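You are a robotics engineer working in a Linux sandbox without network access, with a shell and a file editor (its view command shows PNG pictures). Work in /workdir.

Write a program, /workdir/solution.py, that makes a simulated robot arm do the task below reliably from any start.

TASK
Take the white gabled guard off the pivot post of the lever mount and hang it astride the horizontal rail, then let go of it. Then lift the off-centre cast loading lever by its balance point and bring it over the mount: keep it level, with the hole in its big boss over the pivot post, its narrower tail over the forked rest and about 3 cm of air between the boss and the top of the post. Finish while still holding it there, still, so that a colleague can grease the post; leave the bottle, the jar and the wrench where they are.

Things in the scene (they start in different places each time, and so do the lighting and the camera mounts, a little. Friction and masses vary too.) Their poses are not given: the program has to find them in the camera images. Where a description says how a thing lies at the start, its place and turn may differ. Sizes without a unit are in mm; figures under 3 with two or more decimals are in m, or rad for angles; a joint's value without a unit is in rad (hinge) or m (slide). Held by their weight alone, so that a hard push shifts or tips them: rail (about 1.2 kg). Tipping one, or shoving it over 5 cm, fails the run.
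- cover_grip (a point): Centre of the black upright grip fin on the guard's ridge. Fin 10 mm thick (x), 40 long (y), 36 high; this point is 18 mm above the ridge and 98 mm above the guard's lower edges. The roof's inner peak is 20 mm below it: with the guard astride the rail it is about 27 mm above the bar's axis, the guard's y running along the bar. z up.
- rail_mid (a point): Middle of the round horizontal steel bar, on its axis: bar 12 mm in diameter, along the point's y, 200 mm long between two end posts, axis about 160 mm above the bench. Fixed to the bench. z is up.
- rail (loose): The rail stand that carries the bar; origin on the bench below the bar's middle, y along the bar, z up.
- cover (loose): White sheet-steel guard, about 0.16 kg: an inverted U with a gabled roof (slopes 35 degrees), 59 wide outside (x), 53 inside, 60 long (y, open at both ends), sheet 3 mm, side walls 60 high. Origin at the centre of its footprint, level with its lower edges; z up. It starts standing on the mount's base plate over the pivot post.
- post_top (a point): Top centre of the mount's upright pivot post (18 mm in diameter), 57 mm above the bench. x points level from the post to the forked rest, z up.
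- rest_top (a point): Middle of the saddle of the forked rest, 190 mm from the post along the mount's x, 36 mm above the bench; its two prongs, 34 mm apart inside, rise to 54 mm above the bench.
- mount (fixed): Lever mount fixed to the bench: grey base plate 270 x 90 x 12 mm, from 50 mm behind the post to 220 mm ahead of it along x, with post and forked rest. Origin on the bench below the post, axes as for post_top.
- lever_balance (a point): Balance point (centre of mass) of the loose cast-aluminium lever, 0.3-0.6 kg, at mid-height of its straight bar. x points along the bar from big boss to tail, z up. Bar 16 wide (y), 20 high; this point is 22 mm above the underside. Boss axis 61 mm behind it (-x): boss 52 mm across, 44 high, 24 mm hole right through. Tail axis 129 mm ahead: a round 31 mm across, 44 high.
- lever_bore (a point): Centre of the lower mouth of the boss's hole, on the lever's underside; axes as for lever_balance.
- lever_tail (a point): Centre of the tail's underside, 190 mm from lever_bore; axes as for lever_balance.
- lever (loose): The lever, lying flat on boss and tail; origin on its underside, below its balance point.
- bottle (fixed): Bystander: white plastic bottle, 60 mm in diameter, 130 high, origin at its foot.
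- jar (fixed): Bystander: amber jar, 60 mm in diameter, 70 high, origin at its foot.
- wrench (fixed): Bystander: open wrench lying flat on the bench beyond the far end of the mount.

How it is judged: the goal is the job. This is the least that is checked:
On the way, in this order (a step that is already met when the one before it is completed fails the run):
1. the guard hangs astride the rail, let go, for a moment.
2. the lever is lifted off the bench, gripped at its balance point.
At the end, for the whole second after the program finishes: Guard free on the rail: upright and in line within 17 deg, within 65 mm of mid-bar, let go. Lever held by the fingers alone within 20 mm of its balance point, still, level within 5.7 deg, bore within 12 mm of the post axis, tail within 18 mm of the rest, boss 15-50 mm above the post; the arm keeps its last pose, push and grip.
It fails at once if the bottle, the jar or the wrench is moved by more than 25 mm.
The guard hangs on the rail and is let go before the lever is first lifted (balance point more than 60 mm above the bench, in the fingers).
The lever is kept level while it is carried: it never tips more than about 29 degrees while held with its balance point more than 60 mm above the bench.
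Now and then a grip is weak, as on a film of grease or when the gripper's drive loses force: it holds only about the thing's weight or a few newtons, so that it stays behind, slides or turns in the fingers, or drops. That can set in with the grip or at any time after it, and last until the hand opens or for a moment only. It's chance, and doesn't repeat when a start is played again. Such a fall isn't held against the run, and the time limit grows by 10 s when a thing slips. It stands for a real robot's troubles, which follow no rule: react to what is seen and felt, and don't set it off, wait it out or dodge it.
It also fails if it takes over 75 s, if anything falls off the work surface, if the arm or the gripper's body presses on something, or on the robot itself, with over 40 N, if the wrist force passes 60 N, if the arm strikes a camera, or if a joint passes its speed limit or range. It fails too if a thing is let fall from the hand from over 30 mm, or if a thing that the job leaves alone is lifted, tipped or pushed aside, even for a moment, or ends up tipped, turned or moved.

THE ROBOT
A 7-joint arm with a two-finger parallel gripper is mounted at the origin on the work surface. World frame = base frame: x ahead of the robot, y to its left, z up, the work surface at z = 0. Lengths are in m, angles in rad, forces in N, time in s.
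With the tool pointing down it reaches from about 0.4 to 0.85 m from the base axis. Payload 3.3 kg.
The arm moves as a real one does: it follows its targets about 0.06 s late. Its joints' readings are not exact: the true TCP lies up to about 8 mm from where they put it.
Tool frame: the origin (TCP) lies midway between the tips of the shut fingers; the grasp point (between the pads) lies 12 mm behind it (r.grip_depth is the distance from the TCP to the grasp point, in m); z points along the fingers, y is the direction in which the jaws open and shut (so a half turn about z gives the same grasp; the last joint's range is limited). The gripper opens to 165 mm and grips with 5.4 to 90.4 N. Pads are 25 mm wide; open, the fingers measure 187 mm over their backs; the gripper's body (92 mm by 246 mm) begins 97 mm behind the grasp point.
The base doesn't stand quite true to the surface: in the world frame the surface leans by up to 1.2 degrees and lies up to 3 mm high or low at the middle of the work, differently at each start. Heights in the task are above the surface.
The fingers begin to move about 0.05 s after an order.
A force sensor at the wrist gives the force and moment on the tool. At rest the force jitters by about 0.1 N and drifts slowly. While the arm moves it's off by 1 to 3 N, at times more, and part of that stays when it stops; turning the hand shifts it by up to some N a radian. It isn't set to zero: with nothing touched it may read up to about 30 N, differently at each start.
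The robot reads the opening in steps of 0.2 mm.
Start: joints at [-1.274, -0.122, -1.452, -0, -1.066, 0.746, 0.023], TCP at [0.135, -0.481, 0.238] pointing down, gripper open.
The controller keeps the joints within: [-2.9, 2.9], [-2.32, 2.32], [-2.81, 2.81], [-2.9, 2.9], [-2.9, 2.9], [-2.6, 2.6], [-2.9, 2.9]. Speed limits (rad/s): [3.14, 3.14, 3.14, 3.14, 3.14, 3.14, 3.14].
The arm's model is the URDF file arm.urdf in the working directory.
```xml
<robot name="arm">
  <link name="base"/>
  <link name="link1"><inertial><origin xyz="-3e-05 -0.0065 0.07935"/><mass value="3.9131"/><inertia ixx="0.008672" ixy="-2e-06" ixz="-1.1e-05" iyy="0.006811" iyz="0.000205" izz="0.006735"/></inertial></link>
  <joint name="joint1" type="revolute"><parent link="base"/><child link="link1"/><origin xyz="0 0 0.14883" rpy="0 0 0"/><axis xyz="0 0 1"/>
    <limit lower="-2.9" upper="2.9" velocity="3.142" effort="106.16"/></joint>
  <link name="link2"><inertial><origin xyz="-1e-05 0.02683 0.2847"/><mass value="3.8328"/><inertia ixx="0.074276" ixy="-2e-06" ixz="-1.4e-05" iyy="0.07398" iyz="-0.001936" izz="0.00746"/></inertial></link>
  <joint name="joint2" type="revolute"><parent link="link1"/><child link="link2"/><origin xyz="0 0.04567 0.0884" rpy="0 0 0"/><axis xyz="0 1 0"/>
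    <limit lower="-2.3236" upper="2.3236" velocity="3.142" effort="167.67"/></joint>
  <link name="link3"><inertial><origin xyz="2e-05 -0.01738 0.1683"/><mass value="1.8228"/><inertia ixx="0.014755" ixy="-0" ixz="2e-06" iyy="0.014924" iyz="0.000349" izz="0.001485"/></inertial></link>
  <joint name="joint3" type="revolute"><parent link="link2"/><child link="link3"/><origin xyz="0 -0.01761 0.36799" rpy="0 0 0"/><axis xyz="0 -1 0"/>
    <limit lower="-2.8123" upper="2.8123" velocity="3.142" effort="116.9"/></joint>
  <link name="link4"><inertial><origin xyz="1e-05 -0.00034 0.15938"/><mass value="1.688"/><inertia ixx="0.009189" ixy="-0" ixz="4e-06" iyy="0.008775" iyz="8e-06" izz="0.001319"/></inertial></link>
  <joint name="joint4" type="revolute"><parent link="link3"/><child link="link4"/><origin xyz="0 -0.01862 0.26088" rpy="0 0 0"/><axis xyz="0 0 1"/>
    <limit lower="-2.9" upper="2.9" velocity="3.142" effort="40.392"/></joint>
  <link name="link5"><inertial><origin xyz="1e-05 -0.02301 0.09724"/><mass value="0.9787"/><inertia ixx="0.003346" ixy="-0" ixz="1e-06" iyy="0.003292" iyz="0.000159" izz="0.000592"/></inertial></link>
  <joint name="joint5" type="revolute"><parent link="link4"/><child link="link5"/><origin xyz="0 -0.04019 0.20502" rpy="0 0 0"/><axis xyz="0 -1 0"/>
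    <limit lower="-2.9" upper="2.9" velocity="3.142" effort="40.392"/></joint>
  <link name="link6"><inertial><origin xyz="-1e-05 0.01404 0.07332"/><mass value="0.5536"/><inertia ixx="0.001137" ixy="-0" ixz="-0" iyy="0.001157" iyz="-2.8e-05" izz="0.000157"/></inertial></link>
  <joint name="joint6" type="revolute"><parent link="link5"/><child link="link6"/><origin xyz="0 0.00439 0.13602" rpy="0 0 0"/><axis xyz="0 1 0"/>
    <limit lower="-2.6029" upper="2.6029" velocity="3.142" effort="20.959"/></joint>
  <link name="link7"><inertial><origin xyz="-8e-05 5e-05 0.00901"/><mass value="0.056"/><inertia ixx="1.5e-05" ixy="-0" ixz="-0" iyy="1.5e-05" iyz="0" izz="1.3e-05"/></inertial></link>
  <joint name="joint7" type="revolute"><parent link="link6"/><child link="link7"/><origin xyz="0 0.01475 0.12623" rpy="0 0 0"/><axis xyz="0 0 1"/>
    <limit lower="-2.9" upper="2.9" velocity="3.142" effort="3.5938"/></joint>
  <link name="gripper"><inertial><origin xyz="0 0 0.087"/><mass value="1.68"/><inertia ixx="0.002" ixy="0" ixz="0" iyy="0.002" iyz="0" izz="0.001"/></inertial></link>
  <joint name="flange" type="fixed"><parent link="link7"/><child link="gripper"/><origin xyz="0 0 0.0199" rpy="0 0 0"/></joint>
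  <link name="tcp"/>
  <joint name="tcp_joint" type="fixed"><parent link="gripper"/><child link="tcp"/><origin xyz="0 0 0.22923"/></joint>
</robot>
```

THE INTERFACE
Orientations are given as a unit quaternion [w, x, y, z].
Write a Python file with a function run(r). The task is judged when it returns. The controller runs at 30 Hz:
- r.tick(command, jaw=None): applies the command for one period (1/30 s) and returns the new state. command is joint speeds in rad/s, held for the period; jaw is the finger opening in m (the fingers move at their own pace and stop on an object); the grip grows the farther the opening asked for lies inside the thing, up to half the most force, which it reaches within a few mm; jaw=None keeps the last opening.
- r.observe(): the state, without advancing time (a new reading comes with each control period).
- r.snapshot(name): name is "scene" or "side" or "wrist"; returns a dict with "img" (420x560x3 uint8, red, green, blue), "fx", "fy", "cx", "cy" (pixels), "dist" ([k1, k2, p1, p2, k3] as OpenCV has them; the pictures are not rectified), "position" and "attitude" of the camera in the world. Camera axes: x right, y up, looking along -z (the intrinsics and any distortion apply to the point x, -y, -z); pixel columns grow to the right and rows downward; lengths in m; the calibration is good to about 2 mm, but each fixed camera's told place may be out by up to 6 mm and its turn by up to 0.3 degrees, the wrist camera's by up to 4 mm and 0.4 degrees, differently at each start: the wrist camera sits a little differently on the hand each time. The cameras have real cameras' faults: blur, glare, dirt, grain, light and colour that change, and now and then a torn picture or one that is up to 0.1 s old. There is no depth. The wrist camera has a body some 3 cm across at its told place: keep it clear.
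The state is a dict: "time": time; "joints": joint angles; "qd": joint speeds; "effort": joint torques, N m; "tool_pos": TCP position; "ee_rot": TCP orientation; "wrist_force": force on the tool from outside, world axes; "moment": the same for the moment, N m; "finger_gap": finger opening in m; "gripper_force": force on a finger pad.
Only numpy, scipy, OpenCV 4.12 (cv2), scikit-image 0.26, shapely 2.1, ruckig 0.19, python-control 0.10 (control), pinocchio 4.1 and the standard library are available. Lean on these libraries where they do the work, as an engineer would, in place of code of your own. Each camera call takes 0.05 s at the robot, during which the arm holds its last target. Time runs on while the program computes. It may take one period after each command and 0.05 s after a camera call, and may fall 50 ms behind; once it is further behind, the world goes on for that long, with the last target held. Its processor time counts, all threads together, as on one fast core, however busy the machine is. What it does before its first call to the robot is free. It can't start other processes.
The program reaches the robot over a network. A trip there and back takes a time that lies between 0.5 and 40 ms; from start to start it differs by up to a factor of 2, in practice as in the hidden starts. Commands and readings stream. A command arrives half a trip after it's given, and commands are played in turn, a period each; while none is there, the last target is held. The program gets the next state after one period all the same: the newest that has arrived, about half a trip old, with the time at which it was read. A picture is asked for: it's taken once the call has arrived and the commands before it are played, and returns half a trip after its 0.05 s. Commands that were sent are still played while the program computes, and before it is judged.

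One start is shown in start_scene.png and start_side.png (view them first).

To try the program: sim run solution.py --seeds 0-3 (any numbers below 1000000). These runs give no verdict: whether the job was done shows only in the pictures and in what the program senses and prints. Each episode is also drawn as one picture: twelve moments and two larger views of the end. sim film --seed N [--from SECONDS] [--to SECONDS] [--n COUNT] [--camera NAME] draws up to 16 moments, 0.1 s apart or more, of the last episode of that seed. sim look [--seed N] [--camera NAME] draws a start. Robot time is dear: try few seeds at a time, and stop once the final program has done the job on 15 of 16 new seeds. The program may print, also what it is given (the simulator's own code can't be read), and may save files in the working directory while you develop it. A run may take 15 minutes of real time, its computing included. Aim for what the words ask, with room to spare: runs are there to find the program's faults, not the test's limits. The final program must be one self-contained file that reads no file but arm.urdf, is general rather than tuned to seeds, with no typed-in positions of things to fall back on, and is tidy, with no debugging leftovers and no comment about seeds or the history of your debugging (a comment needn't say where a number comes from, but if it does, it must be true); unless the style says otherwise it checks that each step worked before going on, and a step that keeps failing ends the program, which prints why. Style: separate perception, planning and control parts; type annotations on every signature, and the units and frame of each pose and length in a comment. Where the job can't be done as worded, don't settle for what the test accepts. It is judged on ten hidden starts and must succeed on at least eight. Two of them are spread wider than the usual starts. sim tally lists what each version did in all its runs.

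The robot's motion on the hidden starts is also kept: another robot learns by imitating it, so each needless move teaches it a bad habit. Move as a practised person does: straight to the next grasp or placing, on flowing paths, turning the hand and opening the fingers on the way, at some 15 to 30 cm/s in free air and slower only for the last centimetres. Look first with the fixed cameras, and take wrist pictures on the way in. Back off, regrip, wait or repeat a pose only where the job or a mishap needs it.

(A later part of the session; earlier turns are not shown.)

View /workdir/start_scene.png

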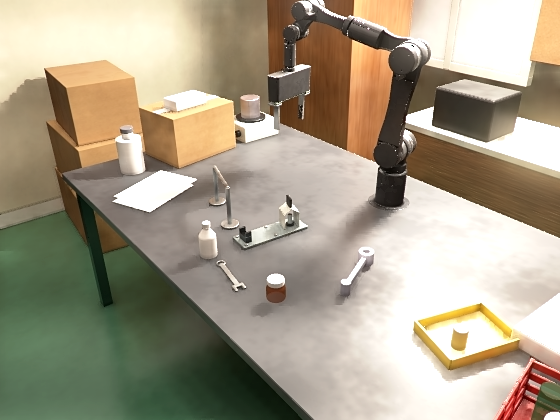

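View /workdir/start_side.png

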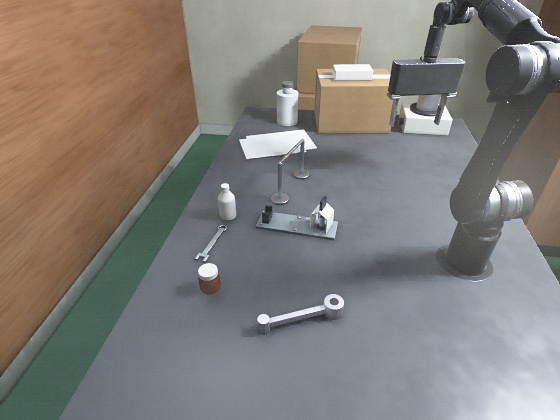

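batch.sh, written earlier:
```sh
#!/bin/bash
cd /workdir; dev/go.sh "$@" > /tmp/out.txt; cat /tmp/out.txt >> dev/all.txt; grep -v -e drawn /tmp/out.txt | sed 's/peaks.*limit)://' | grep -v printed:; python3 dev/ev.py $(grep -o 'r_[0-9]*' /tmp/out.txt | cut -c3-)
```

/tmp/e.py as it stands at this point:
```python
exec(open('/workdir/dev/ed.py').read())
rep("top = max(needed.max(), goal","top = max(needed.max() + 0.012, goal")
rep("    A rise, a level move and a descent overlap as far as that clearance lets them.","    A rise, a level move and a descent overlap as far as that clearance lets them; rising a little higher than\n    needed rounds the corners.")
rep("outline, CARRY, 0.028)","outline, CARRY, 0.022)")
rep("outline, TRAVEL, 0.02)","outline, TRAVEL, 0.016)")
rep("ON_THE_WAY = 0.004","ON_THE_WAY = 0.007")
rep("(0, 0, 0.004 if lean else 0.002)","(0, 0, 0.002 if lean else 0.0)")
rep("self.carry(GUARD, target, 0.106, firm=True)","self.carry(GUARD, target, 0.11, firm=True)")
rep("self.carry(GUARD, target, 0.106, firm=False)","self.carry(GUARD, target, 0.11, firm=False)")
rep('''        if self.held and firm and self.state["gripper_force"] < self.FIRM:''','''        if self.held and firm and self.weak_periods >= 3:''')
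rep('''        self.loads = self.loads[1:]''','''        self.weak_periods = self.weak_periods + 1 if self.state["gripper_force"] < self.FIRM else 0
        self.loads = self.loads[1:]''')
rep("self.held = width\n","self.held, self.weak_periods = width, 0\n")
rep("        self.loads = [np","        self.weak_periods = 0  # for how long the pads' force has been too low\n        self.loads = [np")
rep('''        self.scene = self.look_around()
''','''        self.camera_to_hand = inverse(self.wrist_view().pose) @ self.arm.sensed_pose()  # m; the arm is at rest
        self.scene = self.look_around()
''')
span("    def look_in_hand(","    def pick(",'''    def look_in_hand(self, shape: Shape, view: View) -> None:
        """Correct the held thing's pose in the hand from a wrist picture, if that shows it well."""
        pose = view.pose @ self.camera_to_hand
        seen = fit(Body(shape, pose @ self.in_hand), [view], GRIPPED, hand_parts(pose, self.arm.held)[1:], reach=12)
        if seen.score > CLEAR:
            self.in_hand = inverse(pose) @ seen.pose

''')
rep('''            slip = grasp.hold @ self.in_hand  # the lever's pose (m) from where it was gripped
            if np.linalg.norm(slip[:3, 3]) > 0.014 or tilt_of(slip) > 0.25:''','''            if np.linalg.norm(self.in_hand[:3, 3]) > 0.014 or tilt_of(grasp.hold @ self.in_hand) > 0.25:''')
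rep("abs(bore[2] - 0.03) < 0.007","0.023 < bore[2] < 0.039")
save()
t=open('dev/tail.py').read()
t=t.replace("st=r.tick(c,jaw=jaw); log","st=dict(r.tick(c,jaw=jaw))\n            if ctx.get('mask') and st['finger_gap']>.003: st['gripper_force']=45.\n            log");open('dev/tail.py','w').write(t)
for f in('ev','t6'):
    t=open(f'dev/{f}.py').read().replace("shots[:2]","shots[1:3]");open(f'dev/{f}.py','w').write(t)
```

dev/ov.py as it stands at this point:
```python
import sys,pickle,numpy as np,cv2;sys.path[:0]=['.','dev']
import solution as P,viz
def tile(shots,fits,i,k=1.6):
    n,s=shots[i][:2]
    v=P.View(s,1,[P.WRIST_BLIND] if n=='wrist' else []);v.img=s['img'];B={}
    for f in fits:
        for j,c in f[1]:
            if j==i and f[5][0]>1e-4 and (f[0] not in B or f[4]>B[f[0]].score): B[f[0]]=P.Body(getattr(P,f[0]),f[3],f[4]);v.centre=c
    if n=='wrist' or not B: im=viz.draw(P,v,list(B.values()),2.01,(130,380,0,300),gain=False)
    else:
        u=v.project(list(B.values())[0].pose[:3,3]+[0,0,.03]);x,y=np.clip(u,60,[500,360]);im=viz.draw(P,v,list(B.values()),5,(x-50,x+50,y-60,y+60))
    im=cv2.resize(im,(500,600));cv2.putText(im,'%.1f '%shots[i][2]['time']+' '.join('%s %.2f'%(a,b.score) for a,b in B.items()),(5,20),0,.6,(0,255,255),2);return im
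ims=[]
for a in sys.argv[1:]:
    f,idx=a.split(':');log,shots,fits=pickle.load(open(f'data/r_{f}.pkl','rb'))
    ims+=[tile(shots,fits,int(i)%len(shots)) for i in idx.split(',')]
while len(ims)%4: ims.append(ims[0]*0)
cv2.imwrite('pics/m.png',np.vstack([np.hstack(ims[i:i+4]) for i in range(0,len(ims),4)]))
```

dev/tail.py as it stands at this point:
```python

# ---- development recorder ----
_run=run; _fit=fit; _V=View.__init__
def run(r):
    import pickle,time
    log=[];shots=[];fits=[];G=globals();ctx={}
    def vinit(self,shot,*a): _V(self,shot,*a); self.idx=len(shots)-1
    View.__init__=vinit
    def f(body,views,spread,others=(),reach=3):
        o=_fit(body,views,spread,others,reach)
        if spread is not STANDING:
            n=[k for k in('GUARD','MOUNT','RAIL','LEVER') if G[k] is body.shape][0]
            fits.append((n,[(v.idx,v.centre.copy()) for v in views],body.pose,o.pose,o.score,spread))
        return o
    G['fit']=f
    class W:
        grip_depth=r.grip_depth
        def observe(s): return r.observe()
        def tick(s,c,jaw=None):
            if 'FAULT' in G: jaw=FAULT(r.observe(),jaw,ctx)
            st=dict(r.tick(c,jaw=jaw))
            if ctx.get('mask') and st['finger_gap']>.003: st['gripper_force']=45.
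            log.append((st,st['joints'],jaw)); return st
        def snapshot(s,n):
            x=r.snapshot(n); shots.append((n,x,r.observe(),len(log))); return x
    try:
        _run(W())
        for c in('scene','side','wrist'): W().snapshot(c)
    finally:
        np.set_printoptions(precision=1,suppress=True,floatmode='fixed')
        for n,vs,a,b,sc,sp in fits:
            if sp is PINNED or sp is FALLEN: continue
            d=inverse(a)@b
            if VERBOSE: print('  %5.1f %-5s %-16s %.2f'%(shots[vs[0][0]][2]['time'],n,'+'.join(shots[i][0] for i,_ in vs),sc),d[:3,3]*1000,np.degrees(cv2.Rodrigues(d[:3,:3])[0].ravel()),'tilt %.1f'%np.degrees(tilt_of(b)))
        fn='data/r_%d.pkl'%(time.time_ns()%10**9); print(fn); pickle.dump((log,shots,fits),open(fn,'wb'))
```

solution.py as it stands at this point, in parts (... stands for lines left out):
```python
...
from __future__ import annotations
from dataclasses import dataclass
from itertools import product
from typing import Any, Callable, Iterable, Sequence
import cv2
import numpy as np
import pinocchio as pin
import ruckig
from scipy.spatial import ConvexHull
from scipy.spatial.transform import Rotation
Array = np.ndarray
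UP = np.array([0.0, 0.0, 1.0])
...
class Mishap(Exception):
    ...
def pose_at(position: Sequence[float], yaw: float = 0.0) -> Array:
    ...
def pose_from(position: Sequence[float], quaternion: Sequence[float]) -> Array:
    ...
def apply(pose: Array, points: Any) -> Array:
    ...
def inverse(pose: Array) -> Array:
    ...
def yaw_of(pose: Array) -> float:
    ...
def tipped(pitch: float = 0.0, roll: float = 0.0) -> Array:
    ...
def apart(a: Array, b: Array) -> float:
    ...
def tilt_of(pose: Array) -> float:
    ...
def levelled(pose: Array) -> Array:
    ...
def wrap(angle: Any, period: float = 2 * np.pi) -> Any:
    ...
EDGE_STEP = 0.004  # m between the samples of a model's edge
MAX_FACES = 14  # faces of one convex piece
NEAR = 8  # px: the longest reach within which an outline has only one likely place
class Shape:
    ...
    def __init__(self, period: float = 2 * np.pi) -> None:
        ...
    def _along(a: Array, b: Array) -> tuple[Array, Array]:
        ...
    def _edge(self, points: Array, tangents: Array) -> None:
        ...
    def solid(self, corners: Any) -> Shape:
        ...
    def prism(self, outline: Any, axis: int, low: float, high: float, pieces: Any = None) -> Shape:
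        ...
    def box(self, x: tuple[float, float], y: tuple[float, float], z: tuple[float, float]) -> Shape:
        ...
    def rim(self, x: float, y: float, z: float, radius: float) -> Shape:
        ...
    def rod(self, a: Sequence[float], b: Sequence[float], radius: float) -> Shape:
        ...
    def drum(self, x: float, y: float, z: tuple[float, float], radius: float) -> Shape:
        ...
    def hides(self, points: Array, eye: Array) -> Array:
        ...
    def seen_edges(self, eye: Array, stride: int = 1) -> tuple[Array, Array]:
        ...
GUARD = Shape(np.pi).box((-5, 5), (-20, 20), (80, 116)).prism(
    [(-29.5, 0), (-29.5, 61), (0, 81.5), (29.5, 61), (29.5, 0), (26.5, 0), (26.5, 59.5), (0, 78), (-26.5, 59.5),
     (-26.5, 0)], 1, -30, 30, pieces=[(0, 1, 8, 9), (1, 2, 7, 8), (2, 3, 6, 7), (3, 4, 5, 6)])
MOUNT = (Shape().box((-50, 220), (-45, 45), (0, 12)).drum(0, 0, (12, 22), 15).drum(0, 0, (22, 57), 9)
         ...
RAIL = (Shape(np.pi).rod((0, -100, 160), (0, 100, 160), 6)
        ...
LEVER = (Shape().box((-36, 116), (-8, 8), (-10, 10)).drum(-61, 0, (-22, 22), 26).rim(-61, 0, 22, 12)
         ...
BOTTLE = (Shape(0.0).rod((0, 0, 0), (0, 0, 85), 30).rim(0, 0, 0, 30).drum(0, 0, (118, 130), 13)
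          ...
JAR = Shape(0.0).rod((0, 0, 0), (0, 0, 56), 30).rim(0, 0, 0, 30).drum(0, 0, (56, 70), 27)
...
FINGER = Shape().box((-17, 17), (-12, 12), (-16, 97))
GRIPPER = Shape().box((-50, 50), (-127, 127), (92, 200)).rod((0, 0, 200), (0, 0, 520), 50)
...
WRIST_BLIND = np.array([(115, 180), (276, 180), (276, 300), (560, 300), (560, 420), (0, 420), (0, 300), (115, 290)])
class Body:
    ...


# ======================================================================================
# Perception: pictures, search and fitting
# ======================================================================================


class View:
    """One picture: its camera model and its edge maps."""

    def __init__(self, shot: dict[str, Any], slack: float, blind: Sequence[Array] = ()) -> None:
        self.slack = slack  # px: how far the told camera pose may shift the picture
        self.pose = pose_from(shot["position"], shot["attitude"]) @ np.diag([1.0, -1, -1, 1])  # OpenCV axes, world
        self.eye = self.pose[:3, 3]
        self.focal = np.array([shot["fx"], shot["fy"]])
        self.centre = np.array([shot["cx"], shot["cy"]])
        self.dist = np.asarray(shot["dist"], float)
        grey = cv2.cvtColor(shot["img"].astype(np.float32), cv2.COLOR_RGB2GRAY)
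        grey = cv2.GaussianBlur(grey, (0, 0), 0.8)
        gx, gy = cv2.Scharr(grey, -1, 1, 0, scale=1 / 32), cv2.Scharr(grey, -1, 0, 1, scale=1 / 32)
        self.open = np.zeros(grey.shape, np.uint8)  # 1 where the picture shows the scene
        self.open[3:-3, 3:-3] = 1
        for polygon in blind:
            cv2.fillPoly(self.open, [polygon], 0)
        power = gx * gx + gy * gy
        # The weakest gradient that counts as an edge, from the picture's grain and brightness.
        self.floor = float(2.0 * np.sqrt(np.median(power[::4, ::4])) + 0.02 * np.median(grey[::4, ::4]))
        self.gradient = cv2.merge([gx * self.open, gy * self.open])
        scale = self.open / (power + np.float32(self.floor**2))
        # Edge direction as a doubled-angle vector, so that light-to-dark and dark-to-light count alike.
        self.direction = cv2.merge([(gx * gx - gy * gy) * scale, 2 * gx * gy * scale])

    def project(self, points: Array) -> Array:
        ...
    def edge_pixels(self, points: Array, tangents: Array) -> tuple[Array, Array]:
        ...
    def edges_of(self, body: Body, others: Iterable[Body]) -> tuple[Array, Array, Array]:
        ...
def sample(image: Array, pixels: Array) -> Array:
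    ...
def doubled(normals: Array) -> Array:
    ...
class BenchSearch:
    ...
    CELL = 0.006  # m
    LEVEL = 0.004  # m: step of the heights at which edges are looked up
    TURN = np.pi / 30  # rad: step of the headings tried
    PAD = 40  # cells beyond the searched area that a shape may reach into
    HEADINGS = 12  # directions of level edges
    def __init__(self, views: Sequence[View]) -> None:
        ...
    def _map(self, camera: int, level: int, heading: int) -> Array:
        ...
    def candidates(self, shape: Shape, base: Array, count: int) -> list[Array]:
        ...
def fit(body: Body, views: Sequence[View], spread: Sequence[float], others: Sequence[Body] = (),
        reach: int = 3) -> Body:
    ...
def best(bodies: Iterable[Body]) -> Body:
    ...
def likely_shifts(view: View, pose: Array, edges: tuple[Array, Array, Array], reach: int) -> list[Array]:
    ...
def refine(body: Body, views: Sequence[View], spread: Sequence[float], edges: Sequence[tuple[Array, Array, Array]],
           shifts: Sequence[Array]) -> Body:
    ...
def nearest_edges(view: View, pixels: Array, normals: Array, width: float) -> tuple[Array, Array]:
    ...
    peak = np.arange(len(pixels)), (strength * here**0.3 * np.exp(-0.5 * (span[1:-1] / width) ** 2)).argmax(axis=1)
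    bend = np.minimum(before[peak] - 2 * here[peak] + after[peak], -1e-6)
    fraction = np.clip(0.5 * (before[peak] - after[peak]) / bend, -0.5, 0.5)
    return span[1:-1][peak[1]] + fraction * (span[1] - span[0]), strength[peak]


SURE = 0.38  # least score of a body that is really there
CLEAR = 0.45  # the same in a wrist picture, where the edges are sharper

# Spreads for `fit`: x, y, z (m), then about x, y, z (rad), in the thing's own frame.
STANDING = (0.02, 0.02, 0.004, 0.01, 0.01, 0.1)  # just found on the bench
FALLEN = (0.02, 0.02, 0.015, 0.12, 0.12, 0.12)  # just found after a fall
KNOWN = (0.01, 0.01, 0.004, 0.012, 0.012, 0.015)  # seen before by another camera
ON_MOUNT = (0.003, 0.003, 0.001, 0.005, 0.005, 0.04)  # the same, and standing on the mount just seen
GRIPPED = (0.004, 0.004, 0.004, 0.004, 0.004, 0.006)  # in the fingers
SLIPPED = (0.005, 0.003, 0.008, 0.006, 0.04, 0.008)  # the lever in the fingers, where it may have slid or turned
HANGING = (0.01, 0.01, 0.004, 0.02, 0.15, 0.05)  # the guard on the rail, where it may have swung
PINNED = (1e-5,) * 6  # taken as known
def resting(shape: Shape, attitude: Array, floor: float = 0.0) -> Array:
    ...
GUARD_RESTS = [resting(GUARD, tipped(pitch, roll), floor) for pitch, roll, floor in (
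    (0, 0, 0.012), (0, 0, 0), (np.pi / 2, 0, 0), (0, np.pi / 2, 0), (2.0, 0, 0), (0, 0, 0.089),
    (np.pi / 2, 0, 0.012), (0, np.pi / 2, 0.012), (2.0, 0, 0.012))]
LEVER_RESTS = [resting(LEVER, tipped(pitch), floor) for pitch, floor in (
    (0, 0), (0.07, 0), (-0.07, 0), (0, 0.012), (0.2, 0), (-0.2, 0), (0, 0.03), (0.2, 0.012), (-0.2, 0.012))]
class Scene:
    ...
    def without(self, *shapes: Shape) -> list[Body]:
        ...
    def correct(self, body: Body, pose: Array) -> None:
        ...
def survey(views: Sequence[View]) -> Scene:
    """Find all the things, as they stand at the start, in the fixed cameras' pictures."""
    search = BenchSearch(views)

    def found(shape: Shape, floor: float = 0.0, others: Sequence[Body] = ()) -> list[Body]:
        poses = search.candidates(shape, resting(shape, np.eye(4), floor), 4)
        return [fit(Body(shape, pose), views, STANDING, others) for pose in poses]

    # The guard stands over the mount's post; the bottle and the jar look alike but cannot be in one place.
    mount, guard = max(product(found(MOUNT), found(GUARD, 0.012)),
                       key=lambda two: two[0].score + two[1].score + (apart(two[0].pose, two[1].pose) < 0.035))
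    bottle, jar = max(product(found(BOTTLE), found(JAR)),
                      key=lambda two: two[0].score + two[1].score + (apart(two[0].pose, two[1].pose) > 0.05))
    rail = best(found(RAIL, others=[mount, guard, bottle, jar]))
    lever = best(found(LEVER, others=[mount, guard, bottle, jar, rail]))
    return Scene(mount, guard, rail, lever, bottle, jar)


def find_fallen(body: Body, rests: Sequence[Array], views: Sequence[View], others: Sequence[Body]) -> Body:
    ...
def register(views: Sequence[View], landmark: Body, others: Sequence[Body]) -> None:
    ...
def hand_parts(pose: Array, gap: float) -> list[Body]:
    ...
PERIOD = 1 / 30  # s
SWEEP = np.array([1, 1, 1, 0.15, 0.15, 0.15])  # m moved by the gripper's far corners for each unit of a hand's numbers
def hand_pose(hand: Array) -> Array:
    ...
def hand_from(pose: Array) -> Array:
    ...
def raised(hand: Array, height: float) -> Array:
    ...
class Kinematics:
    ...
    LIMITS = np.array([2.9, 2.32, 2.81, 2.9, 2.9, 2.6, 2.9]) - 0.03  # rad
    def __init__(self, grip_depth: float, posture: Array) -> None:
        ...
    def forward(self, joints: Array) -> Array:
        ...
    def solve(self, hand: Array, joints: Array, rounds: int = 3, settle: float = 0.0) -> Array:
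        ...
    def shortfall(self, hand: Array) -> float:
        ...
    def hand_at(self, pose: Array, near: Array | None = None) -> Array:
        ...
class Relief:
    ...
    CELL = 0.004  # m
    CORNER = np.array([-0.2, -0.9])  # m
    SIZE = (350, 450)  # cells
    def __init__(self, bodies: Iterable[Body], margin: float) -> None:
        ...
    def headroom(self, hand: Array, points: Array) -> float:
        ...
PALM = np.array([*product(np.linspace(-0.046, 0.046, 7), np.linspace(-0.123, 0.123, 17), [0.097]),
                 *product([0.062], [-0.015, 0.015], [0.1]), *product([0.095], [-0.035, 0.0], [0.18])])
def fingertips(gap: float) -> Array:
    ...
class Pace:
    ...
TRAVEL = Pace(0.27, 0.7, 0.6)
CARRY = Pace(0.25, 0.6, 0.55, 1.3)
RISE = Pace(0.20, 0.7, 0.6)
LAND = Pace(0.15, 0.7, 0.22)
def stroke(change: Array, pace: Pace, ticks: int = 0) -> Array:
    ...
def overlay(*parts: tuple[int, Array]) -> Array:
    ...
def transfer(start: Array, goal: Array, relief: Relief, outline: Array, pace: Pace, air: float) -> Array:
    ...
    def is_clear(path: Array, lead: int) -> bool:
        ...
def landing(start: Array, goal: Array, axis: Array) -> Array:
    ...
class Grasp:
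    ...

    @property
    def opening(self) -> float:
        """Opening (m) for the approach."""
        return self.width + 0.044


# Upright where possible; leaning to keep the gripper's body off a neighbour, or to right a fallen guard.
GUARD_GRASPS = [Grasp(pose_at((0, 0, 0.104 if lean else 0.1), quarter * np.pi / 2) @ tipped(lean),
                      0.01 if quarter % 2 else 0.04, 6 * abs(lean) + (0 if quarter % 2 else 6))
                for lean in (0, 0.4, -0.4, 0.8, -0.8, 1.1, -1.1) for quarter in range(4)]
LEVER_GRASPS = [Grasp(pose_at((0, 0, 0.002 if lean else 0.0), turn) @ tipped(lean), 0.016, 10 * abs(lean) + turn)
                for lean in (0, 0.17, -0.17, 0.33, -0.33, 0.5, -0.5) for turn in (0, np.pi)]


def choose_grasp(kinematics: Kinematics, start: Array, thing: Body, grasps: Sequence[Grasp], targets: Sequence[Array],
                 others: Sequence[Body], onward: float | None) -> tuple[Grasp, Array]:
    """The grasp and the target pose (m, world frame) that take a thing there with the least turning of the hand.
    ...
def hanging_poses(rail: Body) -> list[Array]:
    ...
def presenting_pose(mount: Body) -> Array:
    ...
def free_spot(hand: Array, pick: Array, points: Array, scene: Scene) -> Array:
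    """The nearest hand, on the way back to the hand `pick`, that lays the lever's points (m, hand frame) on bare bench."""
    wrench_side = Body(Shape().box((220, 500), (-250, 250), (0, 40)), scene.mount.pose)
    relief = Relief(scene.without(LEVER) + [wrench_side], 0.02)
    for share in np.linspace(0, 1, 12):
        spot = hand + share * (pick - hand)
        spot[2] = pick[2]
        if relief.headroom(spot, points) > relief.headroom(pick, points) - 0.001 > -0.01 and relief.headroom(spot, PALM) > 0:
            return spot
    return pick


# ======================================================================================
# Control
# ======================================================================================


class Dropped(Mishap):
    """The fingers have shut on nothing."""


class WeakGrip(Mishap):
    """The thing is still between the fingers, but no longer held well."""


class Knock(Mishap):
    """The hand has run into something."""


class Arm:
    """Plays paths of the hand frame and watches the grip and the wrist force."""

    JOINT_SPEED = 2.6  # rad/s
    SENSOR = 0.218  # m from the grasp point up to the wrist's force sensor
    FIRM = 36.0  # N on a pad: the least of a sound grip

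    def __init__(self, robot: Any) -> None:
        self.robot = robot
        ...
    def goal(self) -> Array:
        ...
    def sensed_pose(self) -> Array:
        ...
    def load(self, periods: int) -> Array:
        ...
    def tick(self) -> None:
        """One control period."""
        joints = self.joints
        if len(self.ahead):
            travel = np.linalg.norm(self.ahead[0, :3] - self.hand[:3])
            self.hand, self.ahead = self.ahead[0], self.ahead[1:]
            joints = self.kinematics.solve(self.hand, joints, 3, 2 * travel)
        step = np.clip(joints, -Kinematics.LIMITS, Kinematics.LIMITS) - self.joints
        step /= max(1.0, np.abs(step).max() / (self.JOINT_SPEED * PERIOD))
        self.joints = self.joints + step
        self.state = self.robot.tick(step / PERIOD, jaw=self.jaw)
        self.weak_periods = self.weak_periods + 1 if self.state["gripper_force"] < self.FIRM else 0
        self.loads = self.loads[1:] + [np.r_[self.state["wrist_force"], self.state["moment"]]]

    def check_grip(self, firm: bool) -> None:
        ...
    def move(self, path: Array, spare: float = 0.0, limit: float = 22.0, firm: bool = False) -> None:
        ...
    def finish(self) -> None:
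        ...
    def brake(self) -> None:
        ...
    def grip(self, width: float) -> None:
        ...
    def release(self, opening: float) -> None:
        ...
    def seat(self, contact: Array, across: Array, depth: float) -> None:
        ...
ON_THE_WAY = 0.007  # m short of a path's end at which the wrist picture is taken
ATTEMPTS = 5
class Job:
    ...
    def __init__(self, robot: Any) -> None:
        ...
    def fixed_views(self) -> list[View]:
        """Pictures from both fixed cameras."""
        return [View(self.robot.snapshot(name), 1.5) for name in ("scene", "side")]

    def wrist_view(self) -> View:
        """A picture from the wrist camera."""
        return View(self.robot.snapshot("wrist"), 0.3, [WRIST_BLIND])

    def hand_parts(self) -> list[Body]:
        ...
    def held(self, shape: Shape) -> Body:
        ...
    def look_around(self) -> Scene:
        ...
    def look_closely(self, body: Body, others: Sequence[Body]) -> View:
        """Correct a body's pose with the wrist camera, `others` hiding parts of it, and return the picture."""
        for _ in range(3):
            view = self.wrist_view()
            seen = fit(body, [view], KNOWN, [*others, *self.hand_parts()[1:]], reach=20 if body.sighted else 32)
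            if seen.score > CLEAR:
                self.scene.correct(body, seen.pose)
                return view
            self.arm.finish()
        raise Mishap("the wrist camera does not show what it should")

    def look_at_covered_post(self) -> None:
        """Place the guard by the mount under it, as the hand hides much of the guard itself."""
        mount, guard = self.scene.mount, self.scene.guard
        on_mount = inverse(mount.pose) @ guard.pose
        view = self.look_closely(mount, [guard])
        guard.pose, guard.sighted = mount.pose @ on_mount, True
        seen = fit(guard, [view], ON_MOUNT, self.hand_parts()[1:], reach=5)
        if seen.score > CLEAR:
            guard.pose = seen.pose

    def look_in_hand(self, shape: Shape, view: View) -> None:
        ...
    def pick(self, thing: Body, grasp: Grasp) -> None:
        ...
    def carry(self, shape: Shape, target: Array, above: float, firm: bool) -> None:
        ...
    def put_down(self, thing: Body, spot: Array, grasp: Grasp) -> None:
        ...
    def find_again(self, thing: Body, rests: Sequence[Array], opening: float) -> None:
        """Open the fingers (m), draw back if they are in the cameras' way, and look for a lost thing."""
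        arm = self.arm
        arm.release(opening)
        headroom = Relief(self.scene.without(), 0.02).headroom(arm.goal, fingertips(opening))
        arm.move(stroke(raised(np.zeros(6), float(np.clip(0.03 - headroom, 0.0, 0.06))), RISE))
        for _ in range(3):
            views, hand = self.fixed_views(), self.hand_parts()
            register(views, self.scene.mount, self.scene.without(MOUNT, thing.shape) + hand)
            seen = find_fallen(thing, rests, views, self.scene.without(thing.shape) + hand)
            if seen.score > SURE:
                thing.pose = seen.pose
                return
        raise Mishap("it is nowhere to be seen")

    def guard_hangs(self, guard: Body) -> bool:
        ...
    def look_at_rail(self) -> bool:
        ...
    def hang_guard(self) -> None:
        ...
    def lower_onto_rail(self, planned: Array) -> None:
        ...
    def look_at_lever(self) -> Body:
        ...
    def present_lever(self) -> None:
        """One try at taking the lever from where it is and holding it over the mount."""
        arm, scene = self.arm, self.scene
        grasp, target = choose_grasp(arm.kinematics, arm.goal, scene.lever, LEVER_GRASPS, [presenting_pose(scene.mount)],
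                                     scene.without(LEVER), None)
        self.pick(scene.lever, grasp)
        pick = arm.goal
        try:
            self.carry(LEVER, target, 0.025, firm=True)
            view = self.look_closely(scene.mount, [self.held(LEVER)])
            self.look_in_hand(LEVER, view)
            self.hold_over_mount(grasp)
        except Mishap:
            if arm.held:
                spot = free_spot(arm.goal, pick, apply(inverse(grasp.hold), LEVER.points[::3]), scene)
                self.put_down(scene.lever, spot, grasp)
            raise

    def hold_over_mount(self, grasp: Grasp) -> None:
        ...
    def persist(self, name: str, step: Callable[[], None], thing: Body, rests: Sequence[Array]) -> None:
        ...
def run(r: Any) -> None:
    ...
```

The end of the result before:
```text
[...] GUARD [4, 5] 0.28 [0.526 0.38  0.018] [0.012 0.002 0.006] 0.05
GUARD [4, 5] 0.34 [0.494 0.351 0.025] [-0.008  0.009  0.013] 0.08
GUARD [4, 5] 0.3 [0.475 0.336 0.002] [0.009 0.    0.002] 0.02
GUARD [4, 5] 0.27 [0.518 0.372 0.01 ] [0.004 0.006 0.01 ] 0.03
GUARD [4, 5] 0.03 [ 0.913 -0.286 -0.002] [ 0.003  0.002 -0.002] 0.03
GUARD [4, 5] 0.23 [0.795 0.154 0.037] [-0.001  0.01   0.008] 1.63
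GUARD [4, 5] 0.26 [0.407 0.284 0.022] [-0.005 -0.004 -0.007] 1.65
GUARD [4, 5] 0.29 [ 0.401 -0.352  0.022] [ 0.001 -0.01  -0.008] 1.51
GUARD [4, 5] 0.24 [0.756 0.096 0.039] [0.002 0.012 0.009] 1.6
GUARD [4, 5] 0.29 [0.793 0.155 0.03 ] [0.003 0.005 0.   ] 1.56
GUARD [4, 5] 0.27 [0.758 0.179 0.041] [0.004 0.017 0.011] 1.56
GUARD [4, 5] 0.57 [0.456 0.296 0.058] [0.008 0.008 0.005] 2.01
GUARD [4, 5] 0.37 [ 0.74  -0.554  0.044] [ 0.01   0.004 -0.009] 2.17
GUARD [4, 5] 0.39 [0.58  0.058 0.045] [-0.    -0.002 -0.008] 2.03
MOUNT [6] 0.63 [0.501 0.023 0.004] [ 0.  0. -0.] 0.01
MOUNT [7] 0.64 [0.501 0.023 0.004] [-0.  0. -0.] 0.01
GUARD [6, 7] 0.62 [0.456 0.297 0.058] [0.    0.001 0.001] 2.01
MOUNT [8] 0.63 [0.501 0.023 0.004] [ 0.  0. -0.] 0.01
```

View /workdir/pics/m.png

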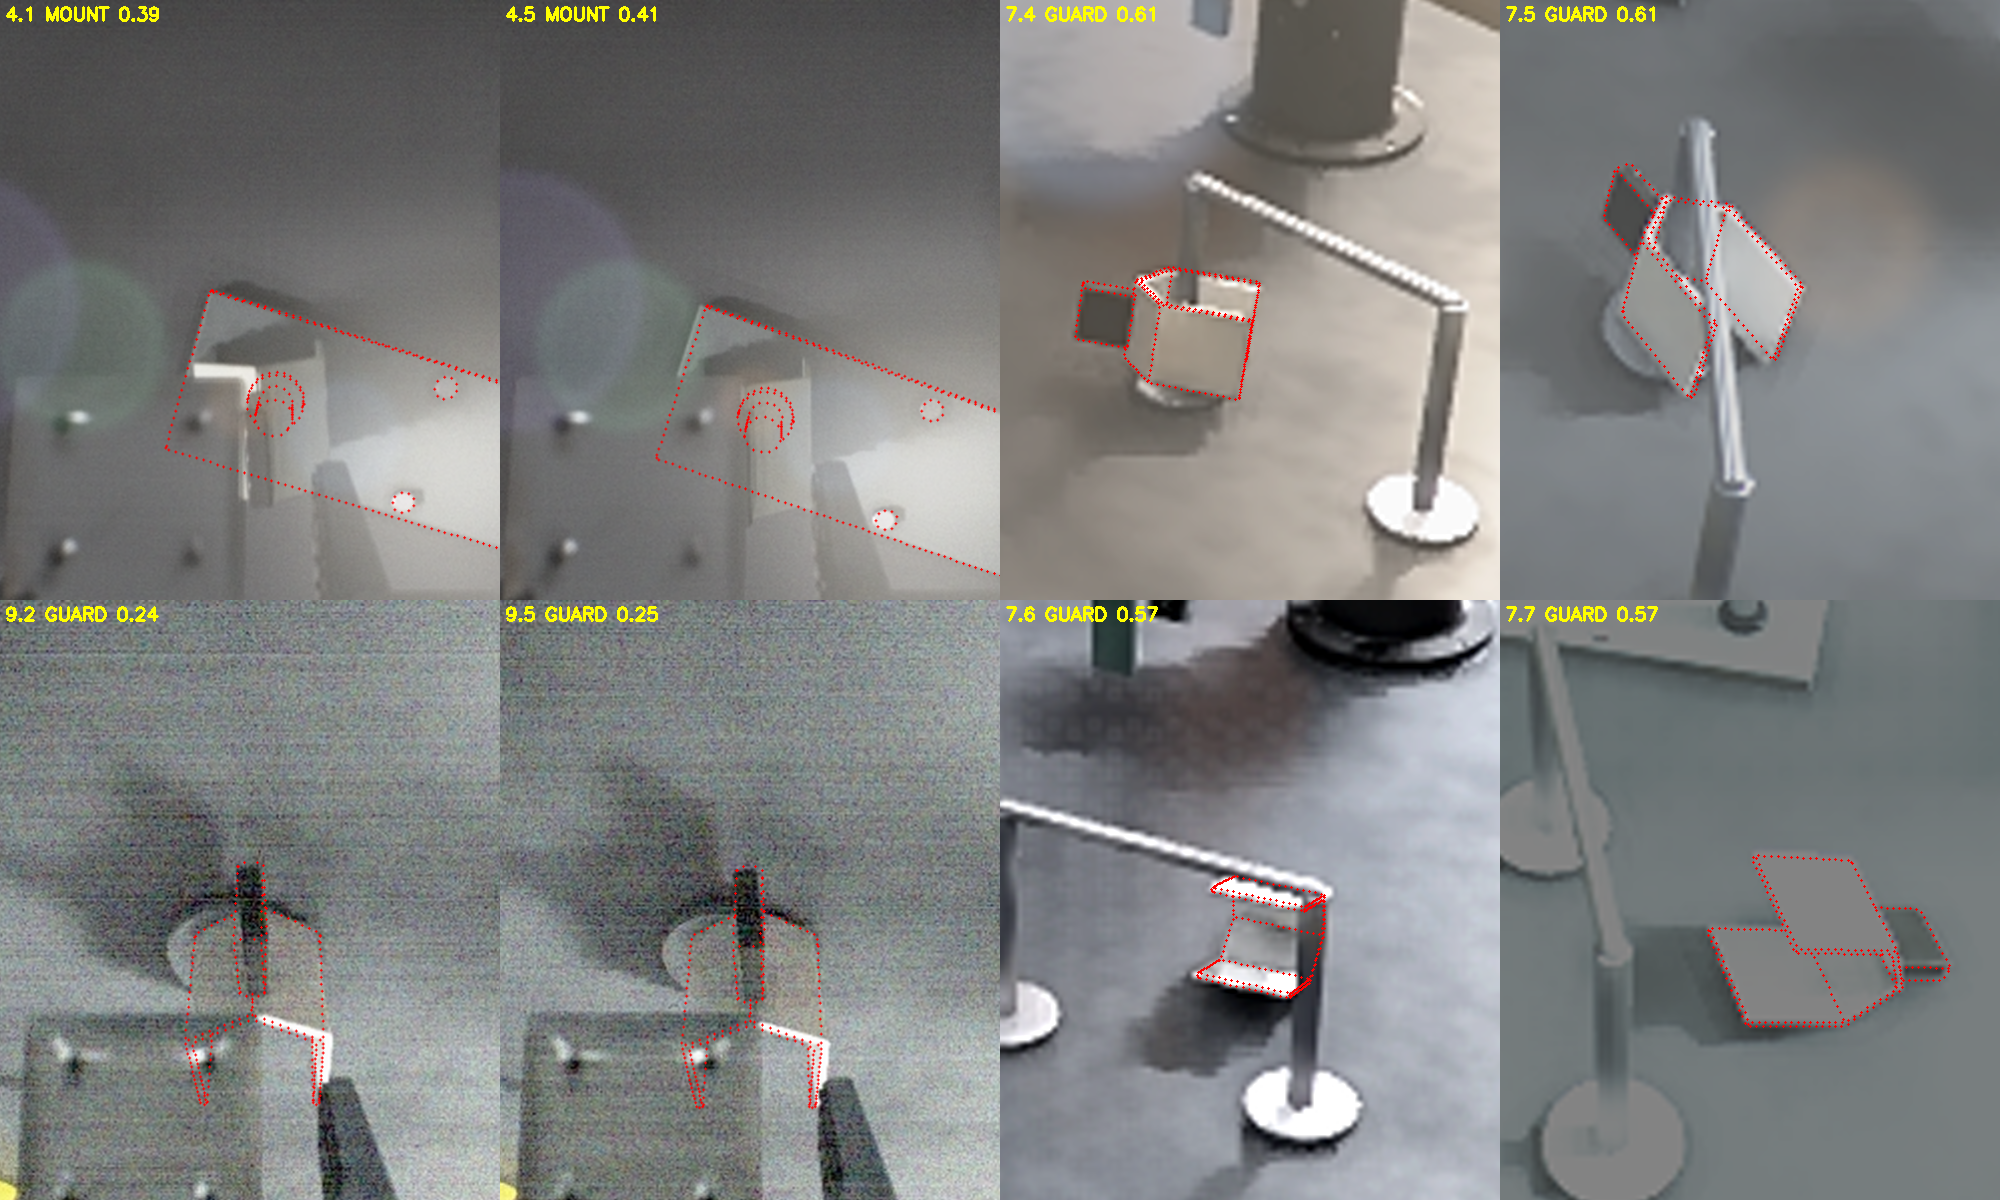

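```bash
cd /workdir; cat > /tmp/e.py <<'E'
exec(open('/workdir/dev/ed.py').read())
rep('''slack: float, blind: Sequence[Array] = ()) -> None:
''','''slack: float, blind: Sequence[Array] = (), blur: tuple[float, float] = (0.8, 0.8)) -> None:
''')
rep('''        grey = cv2.GaussianBlur(grey, (0, 0), 0.8)
''','''        grain = np.median(np.abs(np.diff(grey[::4], axis=1))) / np.median(grey[::4, ::4] + 1)
        smoothing = float(np.interp(grain, (0.005, 0.06), blur))  # px: more for a grainy picture
        grey = cv2.GaussianBlur(grey, (0, 0), smoothing); self.grain=grain
''')
rep("+ 0.02 * np.median(grey[::4, ::4]))","+ KB / smoothing * np.median(grey[::4, ::4]))")
rep("class View:","KB=.016\nclass View:")
open('/workdir/dev/s2.py','w').write(s)
E
python3 /tmp/e.py; cat > dev/t9.py <<'E'
import sys,pickle,glob,os;sys.path[:0]=['dev']
import s2 as P
from s2 import *
np.set_printoptions(precision=2,suppress=True,linewidth=220)
D=[]
for f in sorted(glob.glob('data/r_*.pkl'),key=os.path.getmtime)[6:]:
    log,shots,fits=pickle.load(open(f,'rb'));done=set()
    for x in fits:
        n,vs,a,b,sc,sp=x
        if sp!=KNOWN or len(vs)!=1: continue
        i=vs[0][0];st=shots[i][2];key=(n,st['finger_gap']>.03)
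        if key in done: continue
        done.add(key)
        oth=hand_parts(Kinematics(.0115,st['joints']).forward(st['joints']),st['finger_gap'])[1:]+[Body(getattr(P,y[0]),y[3]) for y in fits if y[1][0][0]==i and y[0]!=n and len(y[1])==1][:1]
        D.append((f[7:-4]+n,shots[i][1],Body(getattr(P,n),a),b,oth))
print(len(D))
for blur,kb in(((.8,.8),.016),((1,1.8),.016),((1,1.8),.008),((1.2,2.2),.008),((1.2,2.2),.004),((1.5,2.5),.008)):
    P.KB=kb;S=[];F=[];E=[];G=[]
    for n,sh,a,b,oth in D:
        v=View(sh,.3,[WRIST_BLIND],blur);r=fit(a,[v],KNOWN,oth,32);S.append(r.score);E.append((r.pose-b)[:3,3]*1e3);G.append(v.grain)
        off=pose_at(v.pose[:3,:3]@[.07,-.0,0]*[1,1,0]);F.append(fit(Body(a.shape,off@b),[v],KNOWN,oth,20).score if a.shape is not MOUNT else 0)
    S=np.array(S);E=np.array(E);k=S.argsort()[:5]
    print(blur,kb,'mean',S.mean().round(2),[(D[i][0],S[i].round(2),round(G[i],3)) for i in k],'\n   false',np.sort(F)[-6:],'dev',E.mean(0),E.std(0),[(D[i][0],E[i]) for i in np.where(abs(E).max(1)>5)[0]])
E
python3 dev/t9.py | sed 's/np.float..//g'
```

```text
57
(0.8, 0.8) 0.016 mean 0.74 [('495932006GUARD', (0.24), (0.093)), ('676384925MOUNT', (0.38), (0.025)), ('495932006MOUNT', (0.53), (0.074)), ('11639227LEVER', (0.63), (0.046)), ('610848697LEVER', (0.63), (0.008))] 
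   false [0.07 0.07 0.09 0.12 0.15 0.22] dev [0.02 0.02 0.25] [0.28 0.13 1.01] [('727089231LEVER', array([-1.02, -0.37,  6.13]))]
(1, 1.8) 0.016 mean 0.74 [('495932006GUARD', (0.3), (0.093)), ('676384925MOUNT', (0.42), (0.025)), ('495932006MOUNT', (0.56), (0.074)), ('610848697LEVER', (0.63), (0.008)), ('11639227LEVER', (0.65), (0.046))] 
   false [0.09 0.1  0.13 0.15 0.16 0.22] dev [ 0.    0.06 -0.01] [0.41 0.25 1.15] [('727089231LEVER', array([-1.01, -0.39,  6.13]))]
(1, 1.8) 0.008 mean 0.76 [('495932006GUARD', (0.32), (0.093)), ('676384925MOUNT', (0.48), (0.025)), ('495932006MOUNT', (0.59), (0.074)), ('610848697LEVER', (0.65), (0.008)), ('11639227LEVER', (0.66), (0.046))] 
   false [0.1  0.13 0.14 0.18 0.19 0.23] dev [ 0.04  0.05 -0.13] [0.56 0.27 1.43] [('727089231MOUNT', array([ 2.81, -0.19, -5.67])), ('727089231LEVER', array([-1.04, -0.43,  6.43]))]
(1.2, 2.2) 0.008 mean 0.76 [('495932006GUARD', (0.32), (0.093)), ('676384925MOUNT', (0.48), (0.025)), ('495932006MOUNT', (0.57), (0.074)), ('610848697LEVER', (0.65), (0.008)), ('11639227LEVER', (0.66), (0.046))] 
   false [0.11 0.13 0.14 0.18 0.2  0.22] dev [ 0.02  0.06 -0.24] [0.68 0.33 1.65] [('727089231MOUNT', array([ 3.1 , -0.13, -6.4 ])), ('727089231LEVER', array([-0.94, -0.92,  7.94]))]
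(1.2, 2.2) 0.004 mean 0.77 [('495932006GUARD', (0.33), (0.093)), ('676384925MOUNT', (0.51), (0.025)), ('495932006MOUNT', (0.58), (0.074)), ('610848697LEVER', (0.65), (0.008)), ('11639227LEVER', (0.66), (0.046))] 
   false [0.12 0.14 0.17 0.19 0.22 0.23] dev [-0.01  0.06 -0.24] [0.69 0.34 1.67] [('727089231MOUNT', array([ 3.11, -0.13, -6.49])), ('727089231LEVER', array([-0.95, -0.94,  8.05]))]
(1.5, 2.5) 0.008 mean 0.74 [('495932006GUARD', (0.31), (0.093)), ('676384925MOUNT', (0.46), (0.025)), ('495932006MOUNT', (0.56), (0.074)), ('610848697LEVER', (0.64), (0.008)), ('11639227MOUNT', (0.64), (0.05))] 
   false [0.11 0.13 0.15 0.19 0.2  0.22] dev [-0.02  0.08 -0.6 ] [0.72 0.35 1.7 ] [('727089231MOUNT', array([ 2.55,  0.05, -5.66])), ('727089231LEVER', array([-0.95, -0.96,  7.91]))]
```

```bash
cd /workdir; cat > /tmp/e.py <<'E'
exec(open('/workdir/dev/ed.py').read())
rep('''slack: float, blind: Sequence[Array] = ()) -> None:
''','''wrist: bool) -> None:
''')
rep("self.slack = slack  # px: how far the told camera pose may shift the picture","self.slack = 0.3 if wrist else 1.5  # px: how far an error in the told camera pose may shift the picture")
rep('''        grey = cv2.GaussianBlur(grey, (0, 0), 0.8)
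''','''        brightness = np.median(grey[::4, ::4]) + 1
        grain = np.median(np.abs(np.diff(grey[::4], axis=1))) / brightness
        # The wrist camera's things are large enough to bear more smoothing (px) when the picture is grainy.
        grey = cv2.GaussianBlur(grey, (0, 0), float(np.interp(grain, (0.005, 0.06), (0.9, 1.8))) if wrist else 0.8)
''')
rep("+ 0.02 * np.median(grey[::4, ::4]))","+ (0.008 if wrist else 0.02) * brightness)")
rep('''        for polygon in blind:
            cv2.fillPoly(self.open, [polygon], 0)
''','''        if wrist:
            cv2.fillPoly(self.open, [WRIST_BLIND], 0)
''')
rep("snapshot(name), 1.5)","snapshot(name), wrist=False)");rep('snapshot("wrist"), 0.3, [WRIST_BLIND])','snapshot("wrist"), wrist=True)')
rep("CLEAR = 0.45  # the same in a wrist picture, where the edges are sharper\n","FAINT = 0.26  # the same in a hazy wrist picture, once a second look has done no better\n")
span("        for _ in range(3):\n            view = self.wrist_view()","    def look_at_covered_post",'''        for least in (SURE + 0.1, FAINT, FAINT):
            view = self.wrist_view()
            seen = fit(body, [view], KNOWN, [*others, *self.hand_parts()[1:]], reach=20 if body.sighted else 32)
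            if seen.score > least:
                self.scene.correct(body, seen.pose)
                return view
            self.arm.finish()
        raise Mishap("the wrist camera does not show what it should")

''')
s=s.replace("> CLEAR","> SURE")
rep("self.hand_parts()[1:], reach=5)","self.hand_parts()[1:], reach=7)")
rep('''    bottle, jar = max(''','''    mount, guard = fit(mount, views, STANDING, [guard]), fit(guard, views, STANDING, [mount])
    bottle, jar = max(''')
span("# Upright where possible","LEVER_GRASPS",'''# The guard is taken by its fin; leaning rights one that has fallen on its end. One that has fallen on its side is
# taken across its two open ends, at the upper eave.
GUARD_GRASPS = [Grasp(pose_at((0, 0, 0.103 if lean else 0.099), turn) @ tipped(lean), 0.01, 6 * abs(lean) - 2 * lean)
                for lean in (0, 0.4, -0.4, 0.8, -0.8, 1.1, -1.1) for turn in (-np.pi / 2, np.pi / 2)]
GUARD_GRASPS += [Grasp(pose_at((0, 0, 0), turn) @ pose_at((0.031 * side, 0, 0.06)) @ tipped(lean * side), 0.06,
                       8 + 3 * lean - 2 * side)
                 for lean in (0.8, 1.0, 1.2) for side in (-1, 1) for turn in (0, np.pi)]
# The lever is taken at its balance point, with the wrist camera over its tail if the last joint allows;
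# leaning keeps the gripper's body off a tall neighbour.
''')
rep('''        if len(self.ahead):
            travel = np.linalg.norm(self.ahead[0, :3] - self.hand[:3])
            self.hand, self.ahead = self.ahead[0], self.ahead[1:]
            joints = self.kinematics.solve(self.hand, joints, 3, 2 * travel)
        step = np.clip(joints, -Kinematics.LIMITS, Kinematics.LIMITS) - self.joints
        step /= max(1.0, np.abs(step).max() / (self.JOINT_SPEED * PERIOD))
''','''        if len(self.ahead):
            joints = self.kinematics.solve(self.ahead[0], joints, 3, 2 * np.linalg.norm((self.ahead[0] - self.hand)[:3]))
        step = np.clip(joints, -Kinematics.LIMITS, Kinematics.LIMITS) - self.joints
        excess = np.abs(step).max() / (self.JOINT_SPEED * PERIOD)
        if excess > 1:  # the path waits for the joints
            step /= excess
        elif len(self.ahead):
            self.hand, self.ahead = self.ahead[0], self.ahead[1:]
''')
rep("JOINT_SPEED = 2.6","JOINT_SPEED = 2.4")
save()
import re
for f in('ev','t4','ov','t6'):
    t=open(f'dev/{f}.py').read().replace(",1.5)",",False)").replace("P.View(s,1,[P.WRIST_BLIND] if n=='wrist' else [])","P.View(s,n=='wrist')");open(f'dev/{f}.py','w').write(t)
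t=open('dev/tail.py').read().replace("shot,*a): _V(self,shot,*a)","shot,**a): _V(self,shot,**a)");open('dev/tail.py','w').write(t)
E
python3 /tmp/e.py; (echo "GT=(1.1,1.7);LT=(.4,2.6)"; cat dev/drop.py) > /tmp/f.py; dev/batch.sh 28-31 0 /tmp/f.py
```

View /workdir/pics/e.png

```text
seed 28: ran (27.38 s, 1.96 s of it while the program computed)
   {'wrist_N': 8.48, 'joint_speed': 0.54}
    INJECT g 1.51 6.9 [0.559 0.289 0.294]
    7.7 s, guard, try 1: it slipped out of the fingers
    INJECT l 2.58 21.2 [0.525 0.105 0.125]
    21.9 s, lever, try 1: it slipped out of the fingers
    Holding the lever 33 mm above the post: bore 3.8 mm and tail 4.6 mm off, 0.0 deg from level.
    data/r_669980520.pkl
seed 29: stopped at 75.00 s: out of time (75.0 s, 3.98 s of it while the program computed)
   {'wrist_N': 14.04, 'joint_speed': 0.76}
    INJECT g 1.25 5.6 [0.396 0.    0.273]
    6.3 s, guard, try 1: it slipped out of the fingers
    11.5 s, guard, try 2: the wrist camera does not show what it should
    15.2 s, guard, try 3: the wrist camera does not show what it should
    data/r_688016443.pkl
seed 30: ran (10.06 s, 1.28 s of it while the program computed)
   {'wrist_N': 3.17, 'joint_speed': 0.31}
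    INJECT g 1.61 6.1 [ 0.488 -0.251  0.292]
    6.9 s, guard, try 1: it slipped out of the fingers
    7.2 s, guard, try 2: no grasp is both within reach and clear of the other things
    8.0 s, guard, try 3: no grasp is both within reach and clear of the other things
    8.2 s, guard, try 4: no grasp is both within reach and clear of the other things
    8.4 s, guard, try 5: no grasp is both within reach and clear of the other things
    Stopped: 5 tries with the guard have failed.
    data/r_749486525.pkl
seed 31: ran (45.1 s, 7.33 s of it while the program computed)
   {'wrist_N': 9.11, 'joint_speed': 0.73}
    INJECT g 1.29 6.3 [0.521 0.13  0.287]
    7.0 s, guard, try 1: it slipped out of the fingers
    INJECT l 1.87 24.4 [ 0.55  -0.154  0.13 ]
    25.1 s, lever, try 1: it slipped out of the fingers
    29.5 s, lever, try 2: the fingers shut to 20 mm, not 16 mm
    34.2 s, lever, try 3: the fingers shut to 42 mm, not 16 mm
    39.0 s, lever, try 4: the fingers shut to 44 mm, not 16 mm
    43.6 s, lever, try 5: the fingers shut to 19 mm, not 16 mm
    Stopped: 5 tries with the lever have failed.
    data/r_898429484.pkl
4 run
 669980520 lever 0.71 bore [ 3.2 -5.2 30.3] tail [ 3.2 -3.7] tilt 0.3 | guard 0.66 [ 0.2 -1.4 87.2] tilt 0.4 | by [ 2.6  0.4] gap 15.9 F 45
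 688016443 lever 0.09 bore [ 6.0 -0.1 21.8] tail [ 5.6 -1.4] tilt 3.8 | guard 0.30 [  7.4 -15.7  85.6] tilt 9.4 | by [ 11.3   4.5] gap 104.1 F 0
 749486525 lever 0.15 bore [-4.0  9.6 13.5] tail [-4.7 17.8] tilt 3.6 | guard 0.63 [-8.3  2.8 87.3] tilt 5.2 | by [ 1.4  0.3] gap 60.0 F 0
 898429484 lever 0.15 bore [22.4 -3.1 19.1] tail [22.4 -4.9] tilt 1.3 | guard 0.50 [-4.4 -0.5 87.9] tilt 2.9 | by [ 0.4  0.5] gap 19.2 F 45
```

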